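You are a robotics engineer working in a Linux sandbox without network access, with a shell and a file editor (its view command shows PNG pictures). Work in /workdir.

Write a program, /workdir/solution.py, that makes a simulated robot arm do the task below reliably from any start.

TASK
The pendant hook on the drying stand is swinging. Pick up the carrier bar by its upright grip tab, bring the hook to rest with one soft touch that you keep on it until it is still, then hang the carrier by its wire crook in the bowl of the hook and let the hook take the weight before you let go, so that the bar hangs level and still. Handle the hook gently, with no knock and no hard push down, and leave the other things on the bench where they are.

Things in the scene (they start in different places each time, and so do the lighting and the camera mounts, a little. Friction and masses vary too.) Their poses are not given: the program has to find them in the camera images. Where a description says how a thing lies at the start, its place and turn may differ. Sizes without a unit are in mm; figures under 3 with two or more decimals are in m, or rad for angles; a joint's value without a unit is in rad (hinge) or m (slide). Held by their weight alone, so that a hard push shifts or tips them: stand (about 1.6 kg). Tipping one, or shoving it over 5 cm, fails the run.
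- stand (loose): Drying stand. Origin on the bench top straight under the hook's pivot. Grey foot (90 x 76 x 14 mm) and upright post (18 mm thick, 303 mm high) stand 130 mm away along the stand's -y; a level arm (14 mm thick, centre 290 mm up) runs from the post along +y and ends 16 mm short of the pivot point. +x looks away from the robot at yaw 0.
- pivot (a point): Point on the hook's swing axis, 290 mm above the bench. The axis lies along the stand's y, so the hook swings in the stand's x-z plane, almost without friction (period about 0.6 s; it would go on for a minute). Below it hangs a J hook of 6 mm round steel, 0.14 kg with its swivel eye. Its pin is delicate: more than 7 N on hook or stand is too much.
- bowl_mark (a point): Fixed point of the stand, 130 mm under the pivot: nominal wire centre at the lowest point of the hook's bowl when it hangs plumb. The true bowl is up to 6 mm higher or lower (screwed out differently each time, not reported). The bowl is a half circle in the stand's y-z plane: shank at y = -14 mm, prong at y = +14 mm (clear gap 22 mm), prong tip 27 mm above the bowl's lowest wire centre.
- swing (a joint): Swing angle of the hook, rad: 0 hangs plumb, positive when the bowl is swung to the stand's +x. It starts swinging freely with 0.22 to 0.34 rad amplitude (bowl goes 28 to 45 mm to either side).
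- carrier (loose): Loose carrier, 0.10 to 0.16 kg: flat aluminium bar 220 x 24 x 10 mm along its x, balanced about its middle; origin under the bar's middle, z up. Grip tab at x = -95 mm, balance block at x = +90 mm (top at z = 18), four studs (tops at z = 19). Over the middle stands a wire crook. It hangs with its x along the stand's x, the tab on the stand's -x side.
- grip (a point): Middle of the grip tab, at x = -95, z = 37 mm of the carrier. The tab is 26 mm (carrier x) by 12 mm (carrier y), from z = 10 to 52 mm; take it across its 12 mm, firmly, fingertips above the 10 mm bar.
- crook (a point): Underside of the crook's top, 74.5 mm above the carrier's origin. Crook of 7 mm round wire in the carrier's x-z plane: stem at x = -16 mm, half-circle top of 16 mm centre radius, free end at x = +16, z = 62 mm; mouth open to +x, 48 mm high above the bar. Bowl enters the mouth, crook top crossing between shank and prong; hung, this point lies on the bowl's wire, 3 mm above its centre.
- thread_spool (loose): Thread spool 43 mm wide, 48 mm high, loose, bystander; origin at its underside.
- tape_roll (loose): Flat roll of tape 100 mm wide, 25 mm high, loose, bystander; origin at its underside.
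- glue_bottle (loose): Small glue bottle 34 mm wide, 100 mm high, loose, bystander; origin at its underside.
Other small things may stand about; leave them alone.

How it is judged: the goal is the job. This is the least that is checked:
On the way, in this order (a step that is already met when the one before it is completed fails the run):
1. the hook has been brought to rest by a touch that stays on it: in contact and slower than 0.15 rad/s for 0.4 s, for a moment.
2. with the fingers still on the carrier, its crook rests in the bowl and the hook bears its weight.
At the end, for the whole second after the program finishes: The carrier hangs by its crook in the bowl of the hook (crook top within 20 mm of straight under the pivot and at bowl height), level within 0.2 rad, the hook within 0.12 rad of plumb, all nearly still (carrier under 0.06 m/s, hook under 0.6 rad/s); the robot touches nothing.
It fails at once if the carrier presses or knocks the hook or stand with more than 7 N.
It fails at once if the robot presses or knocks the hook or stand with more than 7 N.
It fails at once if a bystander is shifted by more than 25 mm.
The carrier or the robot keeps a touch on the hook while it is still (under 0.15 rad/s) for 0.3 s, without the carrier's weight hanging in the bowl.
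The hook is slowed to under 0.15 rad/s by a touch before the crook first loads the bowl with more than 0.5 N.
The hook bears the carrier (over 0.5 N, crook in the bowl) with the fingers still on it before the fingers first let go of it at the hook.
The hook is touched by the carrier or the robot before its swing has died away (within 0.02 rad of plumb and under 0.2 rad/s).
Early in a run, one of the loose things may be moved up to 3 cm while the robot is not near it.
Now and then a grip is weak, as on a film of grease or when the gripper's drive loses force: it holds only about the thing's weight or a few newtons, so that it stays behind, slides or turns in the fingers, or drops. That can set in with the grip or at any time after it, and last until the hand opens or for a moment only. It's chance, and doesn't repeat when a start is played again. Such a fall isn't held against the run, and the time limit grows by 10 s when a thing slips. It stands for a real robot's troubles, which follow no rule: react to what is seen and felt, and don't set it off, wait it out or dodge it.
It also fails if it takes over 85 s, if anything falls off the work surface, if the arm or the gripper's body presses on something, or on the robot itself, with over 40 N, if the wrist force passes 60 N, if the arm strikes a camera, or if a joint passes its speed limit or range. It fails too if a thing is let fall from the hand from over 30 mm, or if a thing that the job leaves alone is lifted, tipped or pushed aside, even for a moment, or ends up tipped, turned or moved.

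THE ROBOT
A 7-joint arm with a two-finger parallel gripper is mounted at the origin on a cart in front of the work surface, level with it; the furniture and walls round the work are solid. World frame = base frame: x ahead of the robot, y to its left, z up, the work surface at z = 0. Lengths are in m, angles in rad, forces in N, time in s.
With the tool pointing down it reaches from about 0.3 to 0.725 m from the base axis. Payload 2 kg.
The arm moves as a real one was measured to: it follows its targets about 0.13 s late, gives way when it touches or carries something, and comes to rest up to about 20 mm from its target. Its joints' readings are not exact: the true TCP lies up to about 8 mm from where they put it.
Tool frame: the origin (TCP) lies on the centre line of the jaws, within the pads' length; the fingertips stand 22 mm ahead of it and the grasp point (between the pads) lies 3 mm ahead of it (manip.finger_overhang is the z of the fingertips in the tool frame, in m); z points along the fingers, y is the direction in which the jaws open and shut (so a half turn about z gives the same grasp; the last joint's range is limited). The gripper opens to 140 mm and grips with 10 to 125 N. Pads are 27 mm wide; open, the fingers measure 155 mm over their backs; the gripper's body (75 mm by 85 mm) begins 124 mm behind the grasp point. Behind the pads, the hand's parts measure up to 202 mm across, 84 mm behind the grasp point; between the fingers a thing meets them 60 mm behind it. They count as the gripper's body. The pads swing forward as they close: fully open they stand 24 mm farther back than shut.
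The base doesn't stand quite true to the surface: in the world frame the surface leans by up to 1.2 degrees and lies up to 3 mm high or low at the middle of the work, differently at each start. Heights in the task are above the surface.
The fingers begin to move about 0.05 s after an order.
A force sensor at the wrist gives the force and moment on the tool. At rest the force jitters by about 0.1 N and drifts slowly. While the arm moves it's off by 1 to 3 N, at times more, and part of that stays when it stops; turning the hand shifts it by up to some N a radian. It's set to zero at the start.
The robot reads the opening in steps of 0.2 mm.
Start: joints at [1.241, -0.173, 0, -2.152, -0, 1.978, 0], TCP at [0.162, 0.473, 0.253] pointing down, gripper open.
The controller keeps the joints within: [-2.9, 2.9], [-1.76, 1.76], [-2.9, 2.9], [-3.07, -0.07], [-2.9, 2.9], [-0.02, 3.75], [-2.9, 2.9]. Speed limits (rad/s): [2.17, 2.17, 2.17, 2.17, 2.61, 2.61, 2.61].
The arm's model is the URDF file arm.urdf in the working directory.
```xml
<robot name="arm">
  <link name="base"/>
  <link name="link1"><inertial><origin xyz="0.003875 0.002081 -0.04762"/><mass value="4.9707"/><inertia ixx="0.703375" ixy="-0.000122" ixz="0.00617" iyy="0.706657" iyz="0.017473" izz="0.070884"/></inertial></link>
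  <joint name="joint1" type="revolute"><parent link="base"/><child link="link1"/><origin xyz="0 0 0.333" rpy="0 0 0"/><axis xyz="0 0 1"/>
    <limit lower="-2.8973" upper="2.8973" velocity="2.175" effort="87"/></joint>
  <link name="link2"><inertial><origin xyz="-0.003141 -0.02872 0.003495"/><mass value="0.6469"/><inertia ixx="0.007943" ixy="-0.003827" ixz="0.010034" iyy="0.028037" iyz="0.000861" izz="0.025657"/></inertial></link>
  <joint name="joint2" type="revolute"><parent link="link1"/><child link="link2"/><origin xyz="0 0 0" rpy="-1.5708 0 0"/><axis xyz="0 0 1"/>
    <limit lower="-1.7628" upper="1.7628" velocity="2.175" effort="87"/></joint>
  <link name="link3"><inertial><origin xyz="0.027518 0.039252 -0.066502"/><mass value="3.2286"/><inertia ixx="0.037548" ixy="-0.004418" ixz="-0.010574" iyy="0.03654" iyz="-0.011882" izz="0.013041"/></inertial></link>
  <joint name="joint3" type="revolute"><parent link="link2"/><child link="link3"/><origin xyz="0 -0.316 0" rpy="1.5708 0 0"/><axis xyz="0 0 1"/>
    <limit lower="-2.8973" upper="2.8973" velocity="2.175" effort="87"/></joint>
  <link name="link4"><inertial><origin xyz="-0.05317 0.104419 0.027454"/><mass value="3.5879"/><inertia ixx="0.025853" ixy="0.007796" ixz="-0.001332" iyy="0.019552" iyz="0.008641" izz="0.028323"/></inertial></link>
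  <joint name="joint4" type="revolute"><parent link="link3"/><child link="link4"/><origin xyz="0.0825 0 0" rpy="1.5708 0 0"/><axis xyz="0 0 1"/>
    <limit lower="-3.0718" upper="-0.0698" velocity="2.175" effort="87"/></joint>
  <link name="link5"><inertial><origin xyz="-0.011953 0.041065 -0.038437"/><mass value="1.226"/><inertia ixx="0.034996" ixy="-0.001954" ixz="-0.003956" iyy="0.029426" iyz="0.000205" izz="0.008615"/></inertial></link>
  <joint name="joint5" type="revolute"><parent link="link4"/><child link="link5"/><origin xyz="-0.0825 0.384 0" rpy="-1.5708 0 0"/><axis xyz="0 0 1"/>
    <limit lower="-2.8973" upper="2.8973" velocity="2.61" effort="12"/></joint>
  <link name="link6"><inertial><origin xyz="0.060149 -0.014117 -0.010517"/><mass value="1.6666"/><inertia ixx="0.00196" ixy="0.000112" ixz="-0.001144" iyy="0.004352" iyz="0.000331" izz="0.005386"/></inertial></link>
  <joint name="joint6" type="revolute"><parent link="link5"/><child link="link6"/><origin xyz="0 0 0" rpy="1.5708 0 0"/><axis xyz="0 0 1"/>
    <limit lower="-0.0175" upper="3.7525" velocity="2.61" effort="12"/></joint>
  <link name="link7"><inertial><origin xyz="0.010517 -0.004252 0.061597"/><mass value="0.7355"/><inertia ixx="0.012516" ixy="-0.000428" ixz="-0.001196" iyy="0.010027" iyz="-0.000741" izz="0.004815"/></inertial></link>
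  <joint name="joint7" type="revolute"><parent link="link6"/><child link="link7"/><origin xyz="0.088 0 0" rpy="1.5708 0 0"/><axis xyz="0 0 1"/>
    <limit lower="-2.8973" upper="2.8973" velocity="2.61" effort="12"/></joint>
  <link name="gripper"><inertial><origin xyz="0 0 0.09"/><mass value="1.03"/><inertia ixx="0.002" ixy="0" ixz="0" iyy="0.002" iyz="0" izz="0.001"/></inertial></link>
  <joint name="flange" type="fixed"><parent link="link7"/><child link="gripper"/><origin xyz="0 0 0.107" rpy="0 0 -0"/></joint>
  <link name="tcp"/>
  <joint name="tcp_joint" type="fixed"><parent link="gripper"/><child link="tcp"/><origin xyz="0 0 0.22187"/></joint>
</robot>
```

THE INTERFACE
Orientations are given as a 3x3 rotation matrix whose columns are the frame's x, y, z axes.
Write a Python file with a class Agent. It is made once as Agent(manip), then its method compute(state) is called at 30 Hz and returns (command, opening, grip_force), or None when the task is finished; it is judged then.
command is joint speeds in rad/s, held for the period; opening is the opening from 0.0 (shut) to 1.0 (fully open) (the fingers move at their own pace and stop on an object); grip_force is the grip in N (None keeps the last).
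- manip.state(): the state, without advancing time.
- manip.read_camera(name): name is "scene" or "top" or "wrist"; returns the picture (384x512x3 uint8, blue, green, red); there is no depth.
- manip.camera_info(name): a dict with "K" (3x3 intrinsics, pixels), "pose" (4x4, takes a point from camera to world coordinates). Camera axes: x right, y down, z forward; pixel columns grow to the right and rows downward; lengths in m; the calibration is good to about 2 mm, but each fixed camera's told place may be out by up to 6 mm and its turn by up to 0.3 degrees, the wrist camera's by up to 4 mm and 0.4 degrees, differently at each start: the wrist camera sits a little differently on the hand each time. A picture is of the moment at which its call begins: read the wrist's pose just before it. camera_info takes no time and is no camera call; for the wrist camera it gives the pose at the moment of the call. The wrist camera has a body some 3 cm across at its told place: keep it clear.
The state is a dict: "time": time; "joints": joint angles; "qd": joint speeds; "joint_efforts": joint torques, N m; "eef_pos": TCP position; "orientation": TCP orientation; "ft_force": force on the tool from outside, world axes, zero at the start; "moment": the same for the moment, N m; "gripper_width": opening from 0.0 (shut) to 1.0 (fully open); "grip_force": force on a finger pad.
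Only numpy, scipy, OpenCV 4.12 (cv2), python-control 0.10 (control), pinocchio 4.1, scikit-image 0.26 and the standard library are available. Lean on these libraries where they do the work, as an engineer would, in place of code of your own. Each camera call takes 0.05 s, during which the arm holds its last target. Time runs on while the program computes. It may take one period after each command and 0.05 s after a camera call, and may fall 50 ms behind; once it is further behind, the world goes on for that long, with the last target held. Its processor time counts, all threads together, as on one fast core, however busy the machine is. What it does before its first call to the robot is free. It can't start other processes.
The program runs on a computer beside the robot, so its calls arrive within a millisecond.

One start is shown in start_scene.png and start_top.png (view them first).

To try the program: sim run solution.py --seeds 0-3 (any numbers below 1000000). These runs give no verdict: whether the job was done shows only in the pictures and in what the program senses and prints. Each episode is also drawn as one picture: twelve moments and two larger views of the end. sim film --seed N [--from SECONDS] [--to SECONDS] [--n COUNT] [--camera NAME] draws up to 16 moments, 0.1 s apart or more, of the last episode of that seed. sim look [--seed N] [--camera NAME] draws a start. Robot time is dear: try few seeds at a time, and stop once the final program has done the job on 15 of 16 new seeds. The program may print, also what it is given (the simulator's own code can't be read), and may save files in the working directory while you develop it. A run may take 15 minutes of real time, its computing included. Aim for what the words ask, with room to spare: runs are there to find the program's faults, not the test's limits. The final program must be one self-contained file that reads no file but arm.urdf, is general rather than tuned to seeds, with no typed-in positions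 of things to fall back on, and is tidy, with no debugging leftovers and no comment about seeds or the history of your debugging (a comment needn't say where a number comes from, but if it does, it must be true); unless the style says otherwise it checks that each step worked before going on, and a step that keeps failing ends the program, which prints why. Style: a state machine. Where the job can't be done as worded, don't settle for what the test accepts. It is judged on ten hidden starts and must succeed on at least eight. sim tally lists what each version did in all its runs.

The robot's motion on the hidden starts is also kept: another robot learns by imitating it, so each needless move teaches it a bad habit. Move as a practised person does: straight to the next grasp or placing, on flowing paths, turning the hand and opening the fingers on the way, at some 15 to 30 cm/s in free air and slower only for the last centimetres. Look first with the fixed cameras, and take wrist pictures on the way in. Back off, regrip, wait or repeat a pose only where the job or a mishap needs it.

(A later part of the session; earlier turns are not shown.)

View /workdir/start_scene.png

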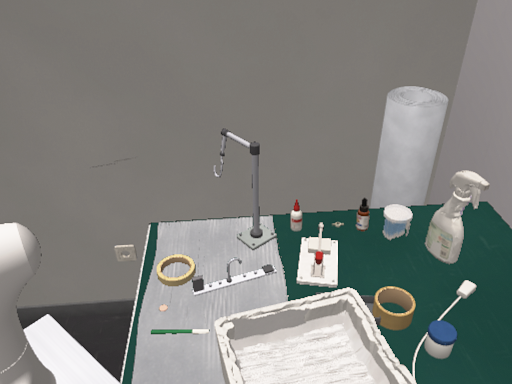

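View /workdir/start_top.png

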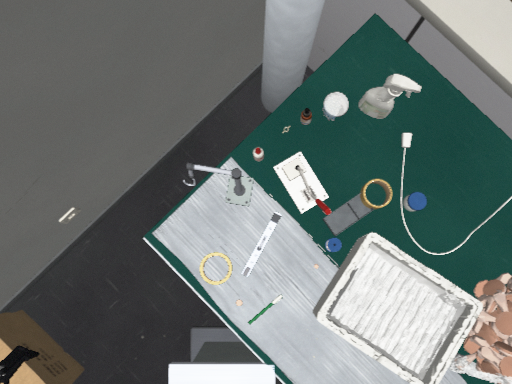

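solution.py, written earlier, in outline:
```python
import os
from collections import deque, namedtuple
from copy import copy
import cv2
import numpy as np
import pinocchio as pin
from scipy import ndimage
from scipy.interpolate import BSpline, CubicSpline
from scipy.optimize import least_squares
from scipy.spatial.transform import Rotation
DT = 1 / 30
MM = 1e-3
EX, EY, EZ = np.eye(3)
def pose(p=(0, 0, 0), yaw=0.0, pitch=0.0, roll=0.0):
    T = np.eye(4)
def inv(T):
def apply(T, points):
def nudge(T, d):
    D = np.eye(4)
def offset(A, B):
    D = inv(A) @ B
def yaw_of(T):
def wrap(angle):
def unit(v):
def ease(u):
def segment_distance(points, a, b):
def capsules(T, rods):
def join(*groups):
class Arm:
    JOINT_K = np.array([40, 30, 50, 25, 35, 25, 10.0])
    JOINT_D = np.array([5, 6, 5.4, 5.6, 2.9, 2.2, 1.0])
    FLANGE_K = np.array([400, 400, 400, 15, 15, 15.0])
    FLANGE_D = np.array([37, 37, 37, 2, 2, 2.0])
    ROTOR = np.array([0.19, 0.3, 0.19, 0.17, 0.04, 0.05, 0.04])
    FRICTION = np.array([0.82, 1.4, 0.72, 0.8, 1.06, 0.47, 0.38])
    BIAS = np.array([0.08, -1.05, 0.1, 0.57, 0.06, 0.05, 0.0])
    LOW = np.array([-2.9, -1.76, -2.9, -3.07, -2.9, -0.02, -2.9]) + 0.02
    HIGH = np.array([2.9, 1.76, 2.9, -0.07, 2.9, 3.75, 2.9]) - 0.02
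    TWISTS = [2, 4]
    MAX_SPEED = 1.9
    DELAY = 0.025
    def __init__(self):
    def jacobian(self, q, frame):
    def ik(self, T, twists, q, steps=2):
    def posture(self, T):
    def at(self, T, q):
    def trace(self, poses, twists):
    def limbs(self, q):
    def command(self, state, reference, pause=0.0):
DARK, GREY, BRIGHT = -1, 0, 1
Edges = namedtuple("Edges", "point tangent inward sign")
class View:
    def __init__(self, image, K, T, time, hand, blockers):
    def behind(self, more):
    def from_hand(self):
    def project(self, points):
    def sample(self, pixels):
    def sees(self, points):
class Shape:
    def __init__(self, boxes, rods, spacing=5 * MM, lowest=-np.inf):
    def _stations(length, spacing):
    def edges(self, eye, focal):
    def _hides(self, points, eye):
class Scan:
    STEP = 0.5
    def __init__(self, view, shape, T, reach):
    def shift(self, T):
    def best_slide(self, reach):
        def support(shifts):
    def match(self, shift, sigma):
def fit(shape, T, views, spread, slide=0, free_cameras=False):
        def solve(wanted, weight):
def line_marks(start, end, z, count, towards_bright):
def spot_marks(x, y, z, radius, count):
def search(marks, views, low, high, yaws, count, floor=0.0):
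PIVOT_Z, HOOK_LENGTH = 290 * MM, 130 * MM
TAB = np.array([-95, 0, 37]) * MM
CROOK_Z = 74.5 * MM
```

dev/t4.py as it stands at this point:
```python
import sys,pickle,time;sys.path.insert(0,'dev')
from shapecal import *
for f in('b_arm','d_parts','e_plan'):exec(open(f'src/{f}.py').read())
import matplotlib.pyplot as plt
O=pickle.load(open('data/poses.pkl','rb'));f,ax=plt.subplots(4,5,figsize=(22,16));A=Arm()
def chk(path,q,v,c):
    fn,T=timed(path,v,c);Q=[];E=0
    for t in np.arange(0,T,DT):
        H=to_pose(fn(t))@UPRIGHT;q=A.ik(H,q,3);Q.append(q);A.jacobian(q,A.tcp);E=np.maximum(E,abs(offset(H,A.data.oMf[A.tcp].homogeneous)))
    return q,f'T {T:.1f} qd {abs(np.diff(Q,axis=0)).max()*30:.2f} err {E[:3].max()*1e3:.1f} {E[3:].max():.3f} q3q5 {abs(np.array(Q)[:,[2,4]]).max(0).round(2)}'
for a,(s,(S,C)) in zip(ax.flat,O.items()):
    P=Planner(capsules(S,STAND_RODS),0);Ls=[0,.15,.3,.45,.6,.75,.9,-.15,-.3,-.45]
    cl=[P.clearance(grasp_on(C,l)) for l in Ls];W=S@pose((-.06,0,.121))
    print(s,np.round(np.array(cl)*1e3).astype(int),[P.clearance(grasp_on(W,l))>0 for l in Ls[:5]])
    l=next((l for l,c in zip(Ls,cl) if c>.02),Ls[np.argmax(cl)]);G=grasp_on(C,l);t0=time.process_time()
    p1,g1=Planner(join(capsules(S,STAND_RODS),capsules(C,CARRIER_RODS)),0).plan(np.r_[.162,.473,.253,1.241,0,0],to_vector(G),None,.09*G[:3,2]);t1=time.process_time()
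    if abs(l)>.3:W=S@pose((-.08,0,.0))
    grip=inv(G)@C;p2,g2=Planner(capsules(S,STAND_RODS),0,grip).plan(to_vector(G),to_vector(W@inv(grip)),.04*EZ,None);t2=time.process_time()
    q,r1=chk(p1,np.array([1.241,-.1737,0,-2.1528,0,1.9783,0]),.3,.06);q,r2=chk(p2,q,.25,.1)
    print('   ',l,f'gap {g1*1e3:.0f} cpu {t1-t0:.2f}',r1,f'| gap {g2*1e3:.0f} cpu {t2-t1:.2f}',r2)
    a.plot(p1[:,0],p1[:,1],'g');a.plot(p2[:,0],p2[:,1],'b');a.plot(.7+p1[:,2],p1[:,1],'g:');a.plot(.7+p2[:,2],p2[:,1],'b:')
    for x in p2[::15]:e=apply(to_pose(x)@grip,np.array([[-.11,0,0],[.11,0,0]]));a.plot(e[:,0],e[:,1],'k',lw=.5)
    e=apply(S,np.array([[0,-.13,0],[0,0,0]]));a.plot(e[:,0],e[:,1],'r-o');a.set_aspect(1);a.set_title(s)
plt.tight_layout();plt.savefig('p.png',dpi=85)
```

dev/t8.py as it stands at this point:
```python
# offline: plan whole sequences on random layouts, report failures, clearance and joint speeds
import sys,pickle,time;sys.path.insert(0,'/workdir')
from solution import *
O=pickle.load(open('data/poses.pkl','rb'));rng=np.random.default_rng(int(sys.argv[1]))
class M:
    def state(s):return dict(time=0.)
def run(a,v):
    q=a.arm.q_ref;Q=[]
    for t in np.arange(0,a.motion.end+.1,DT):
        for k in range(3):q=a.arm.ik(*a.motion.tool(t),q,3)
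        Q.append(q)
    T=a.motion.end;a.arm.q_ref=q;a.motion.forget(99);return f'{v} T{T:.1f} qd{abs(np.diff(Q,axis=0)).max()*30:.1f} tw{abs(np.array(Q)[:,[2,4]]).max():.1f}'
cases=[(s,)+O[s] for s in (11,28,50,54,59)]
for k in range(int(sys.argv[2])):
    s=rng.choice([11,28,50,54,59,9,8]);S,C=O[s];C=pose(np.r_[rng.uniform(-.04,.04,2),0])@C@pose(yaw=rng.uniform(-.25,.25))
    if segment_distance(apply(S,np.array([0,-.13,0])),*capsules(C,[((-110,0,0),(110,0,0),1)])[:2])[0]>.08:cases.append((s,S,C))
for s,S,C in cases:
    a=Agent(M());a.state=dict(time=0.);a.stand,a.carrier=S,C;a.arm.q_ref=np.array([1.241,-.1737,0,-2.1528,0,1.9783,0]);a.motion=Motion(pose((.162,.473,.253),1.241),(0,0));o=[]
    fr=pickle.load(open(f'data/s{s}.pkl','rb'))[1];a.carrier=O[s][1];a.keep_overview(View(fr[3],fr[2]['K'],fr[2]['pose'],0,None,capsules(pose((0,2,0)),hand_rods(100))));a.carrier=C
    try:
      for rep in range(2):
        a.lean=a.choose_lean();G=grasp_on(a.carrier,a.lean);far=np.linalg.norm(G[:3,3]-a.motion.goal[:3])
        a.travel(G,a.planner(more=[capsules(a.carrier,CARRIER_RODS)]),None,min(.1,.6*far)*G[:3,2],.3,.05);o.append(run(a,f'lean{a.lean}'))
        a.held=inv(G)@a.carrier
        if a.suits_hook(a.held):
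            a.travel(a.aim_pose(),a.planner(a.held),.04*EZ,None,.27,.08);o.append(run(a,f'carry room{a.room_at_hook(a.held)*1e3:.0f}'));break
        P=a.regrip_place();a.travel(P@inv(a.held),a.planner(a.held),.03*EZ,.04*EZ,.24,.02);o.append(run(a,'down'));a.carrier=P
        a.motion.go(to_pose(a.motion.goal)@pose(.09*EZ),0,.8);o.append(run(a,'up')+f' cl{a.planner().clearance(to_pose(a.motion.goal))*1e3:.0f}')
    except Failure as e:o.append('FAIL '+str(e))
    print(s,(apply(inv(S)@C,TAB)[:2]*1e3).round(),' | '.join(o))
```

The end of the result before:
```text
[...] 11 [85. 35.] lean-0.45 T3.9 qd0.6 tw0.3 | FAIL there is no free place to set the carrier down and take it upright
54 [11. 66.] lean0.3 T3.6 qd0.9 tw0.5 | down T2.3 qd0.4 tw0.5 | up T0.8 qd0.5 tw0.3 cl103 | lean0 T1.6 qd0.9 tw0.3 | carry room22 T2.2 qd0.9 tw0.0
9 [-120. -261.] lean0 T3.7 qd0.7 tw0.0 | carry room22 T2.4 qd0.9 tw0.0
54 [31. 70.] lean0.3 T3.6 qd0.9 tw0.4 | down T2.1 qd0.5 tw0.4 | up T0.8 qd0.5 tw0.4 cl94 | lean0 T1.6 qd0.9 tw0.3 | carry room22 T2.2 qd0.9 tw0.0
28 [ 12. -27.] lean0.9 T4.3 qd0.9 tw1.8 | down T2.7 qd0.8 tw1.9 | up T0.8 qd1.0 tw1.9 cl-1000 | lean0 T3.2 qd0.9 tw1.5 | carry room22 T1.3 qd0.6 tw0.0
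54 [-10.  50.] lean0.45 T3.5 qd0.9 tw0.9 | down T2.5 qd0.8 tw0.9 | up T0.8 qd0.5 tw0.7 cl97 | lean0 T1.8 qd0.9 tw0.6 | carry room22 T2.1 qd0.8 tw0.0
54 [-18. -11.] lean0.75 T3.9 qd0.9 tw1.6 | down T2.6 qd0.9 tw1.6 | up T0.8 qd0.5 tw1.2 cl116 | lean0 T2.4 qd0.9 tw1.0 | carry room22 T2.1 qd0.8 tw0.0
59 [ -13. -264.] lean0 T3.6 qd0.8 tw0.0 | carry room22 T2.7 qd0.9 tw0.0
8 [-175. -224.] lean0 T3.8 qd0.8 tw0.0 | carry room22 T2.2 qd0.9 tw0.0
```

```bash
cd /workdir; cat > dev/t9.py <<'E'
import sys,pickle;sys.path.insert(0,'/workdir')
from solution import *
import matplotlib.pyplot as plt
O=pickle.load(open('data/poses.pkl','rb'));f,ax=plt.subplots(2,4,figsize=(20,11))
for k,s in enumerate((11,54,28,59)):
    a=Agent(None);a.stand,a.carrier=O[s];fr=pickle.load(open(f'data/s{s}.pkl','rb'))[1];v=View(fr[3],fr[2]['K'],fr[2]['pose'],0,None,capsules(pose((0,2,0)),hand_rods(100)));a.keep_overview(v)
    g=np.stack(np.meshgrid(np.arange(.25,.85,.003),np.arange(-.35,.3,.003),0.),-1)[:,:,0];r=bare_bench(a.overviews,a.carrier)(g.reshape(-1,3)).reshape(g.shape[:2])
    ax[0,k].imshow(np.minimum(r,.05),origin='lower',extent=(.25,.85,-.35,.3));ax[1,k].imshow(cv2.remap(v.image,v.project(g).astype('f'),None,1)[...,::-1],origin='lower',extent=(.25,.85,-.35,.3))
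plt.tight_layout();plt.savefig('p.png',dpi=90)
E
python3 dev/t9.py
```

View /workdir/p.png

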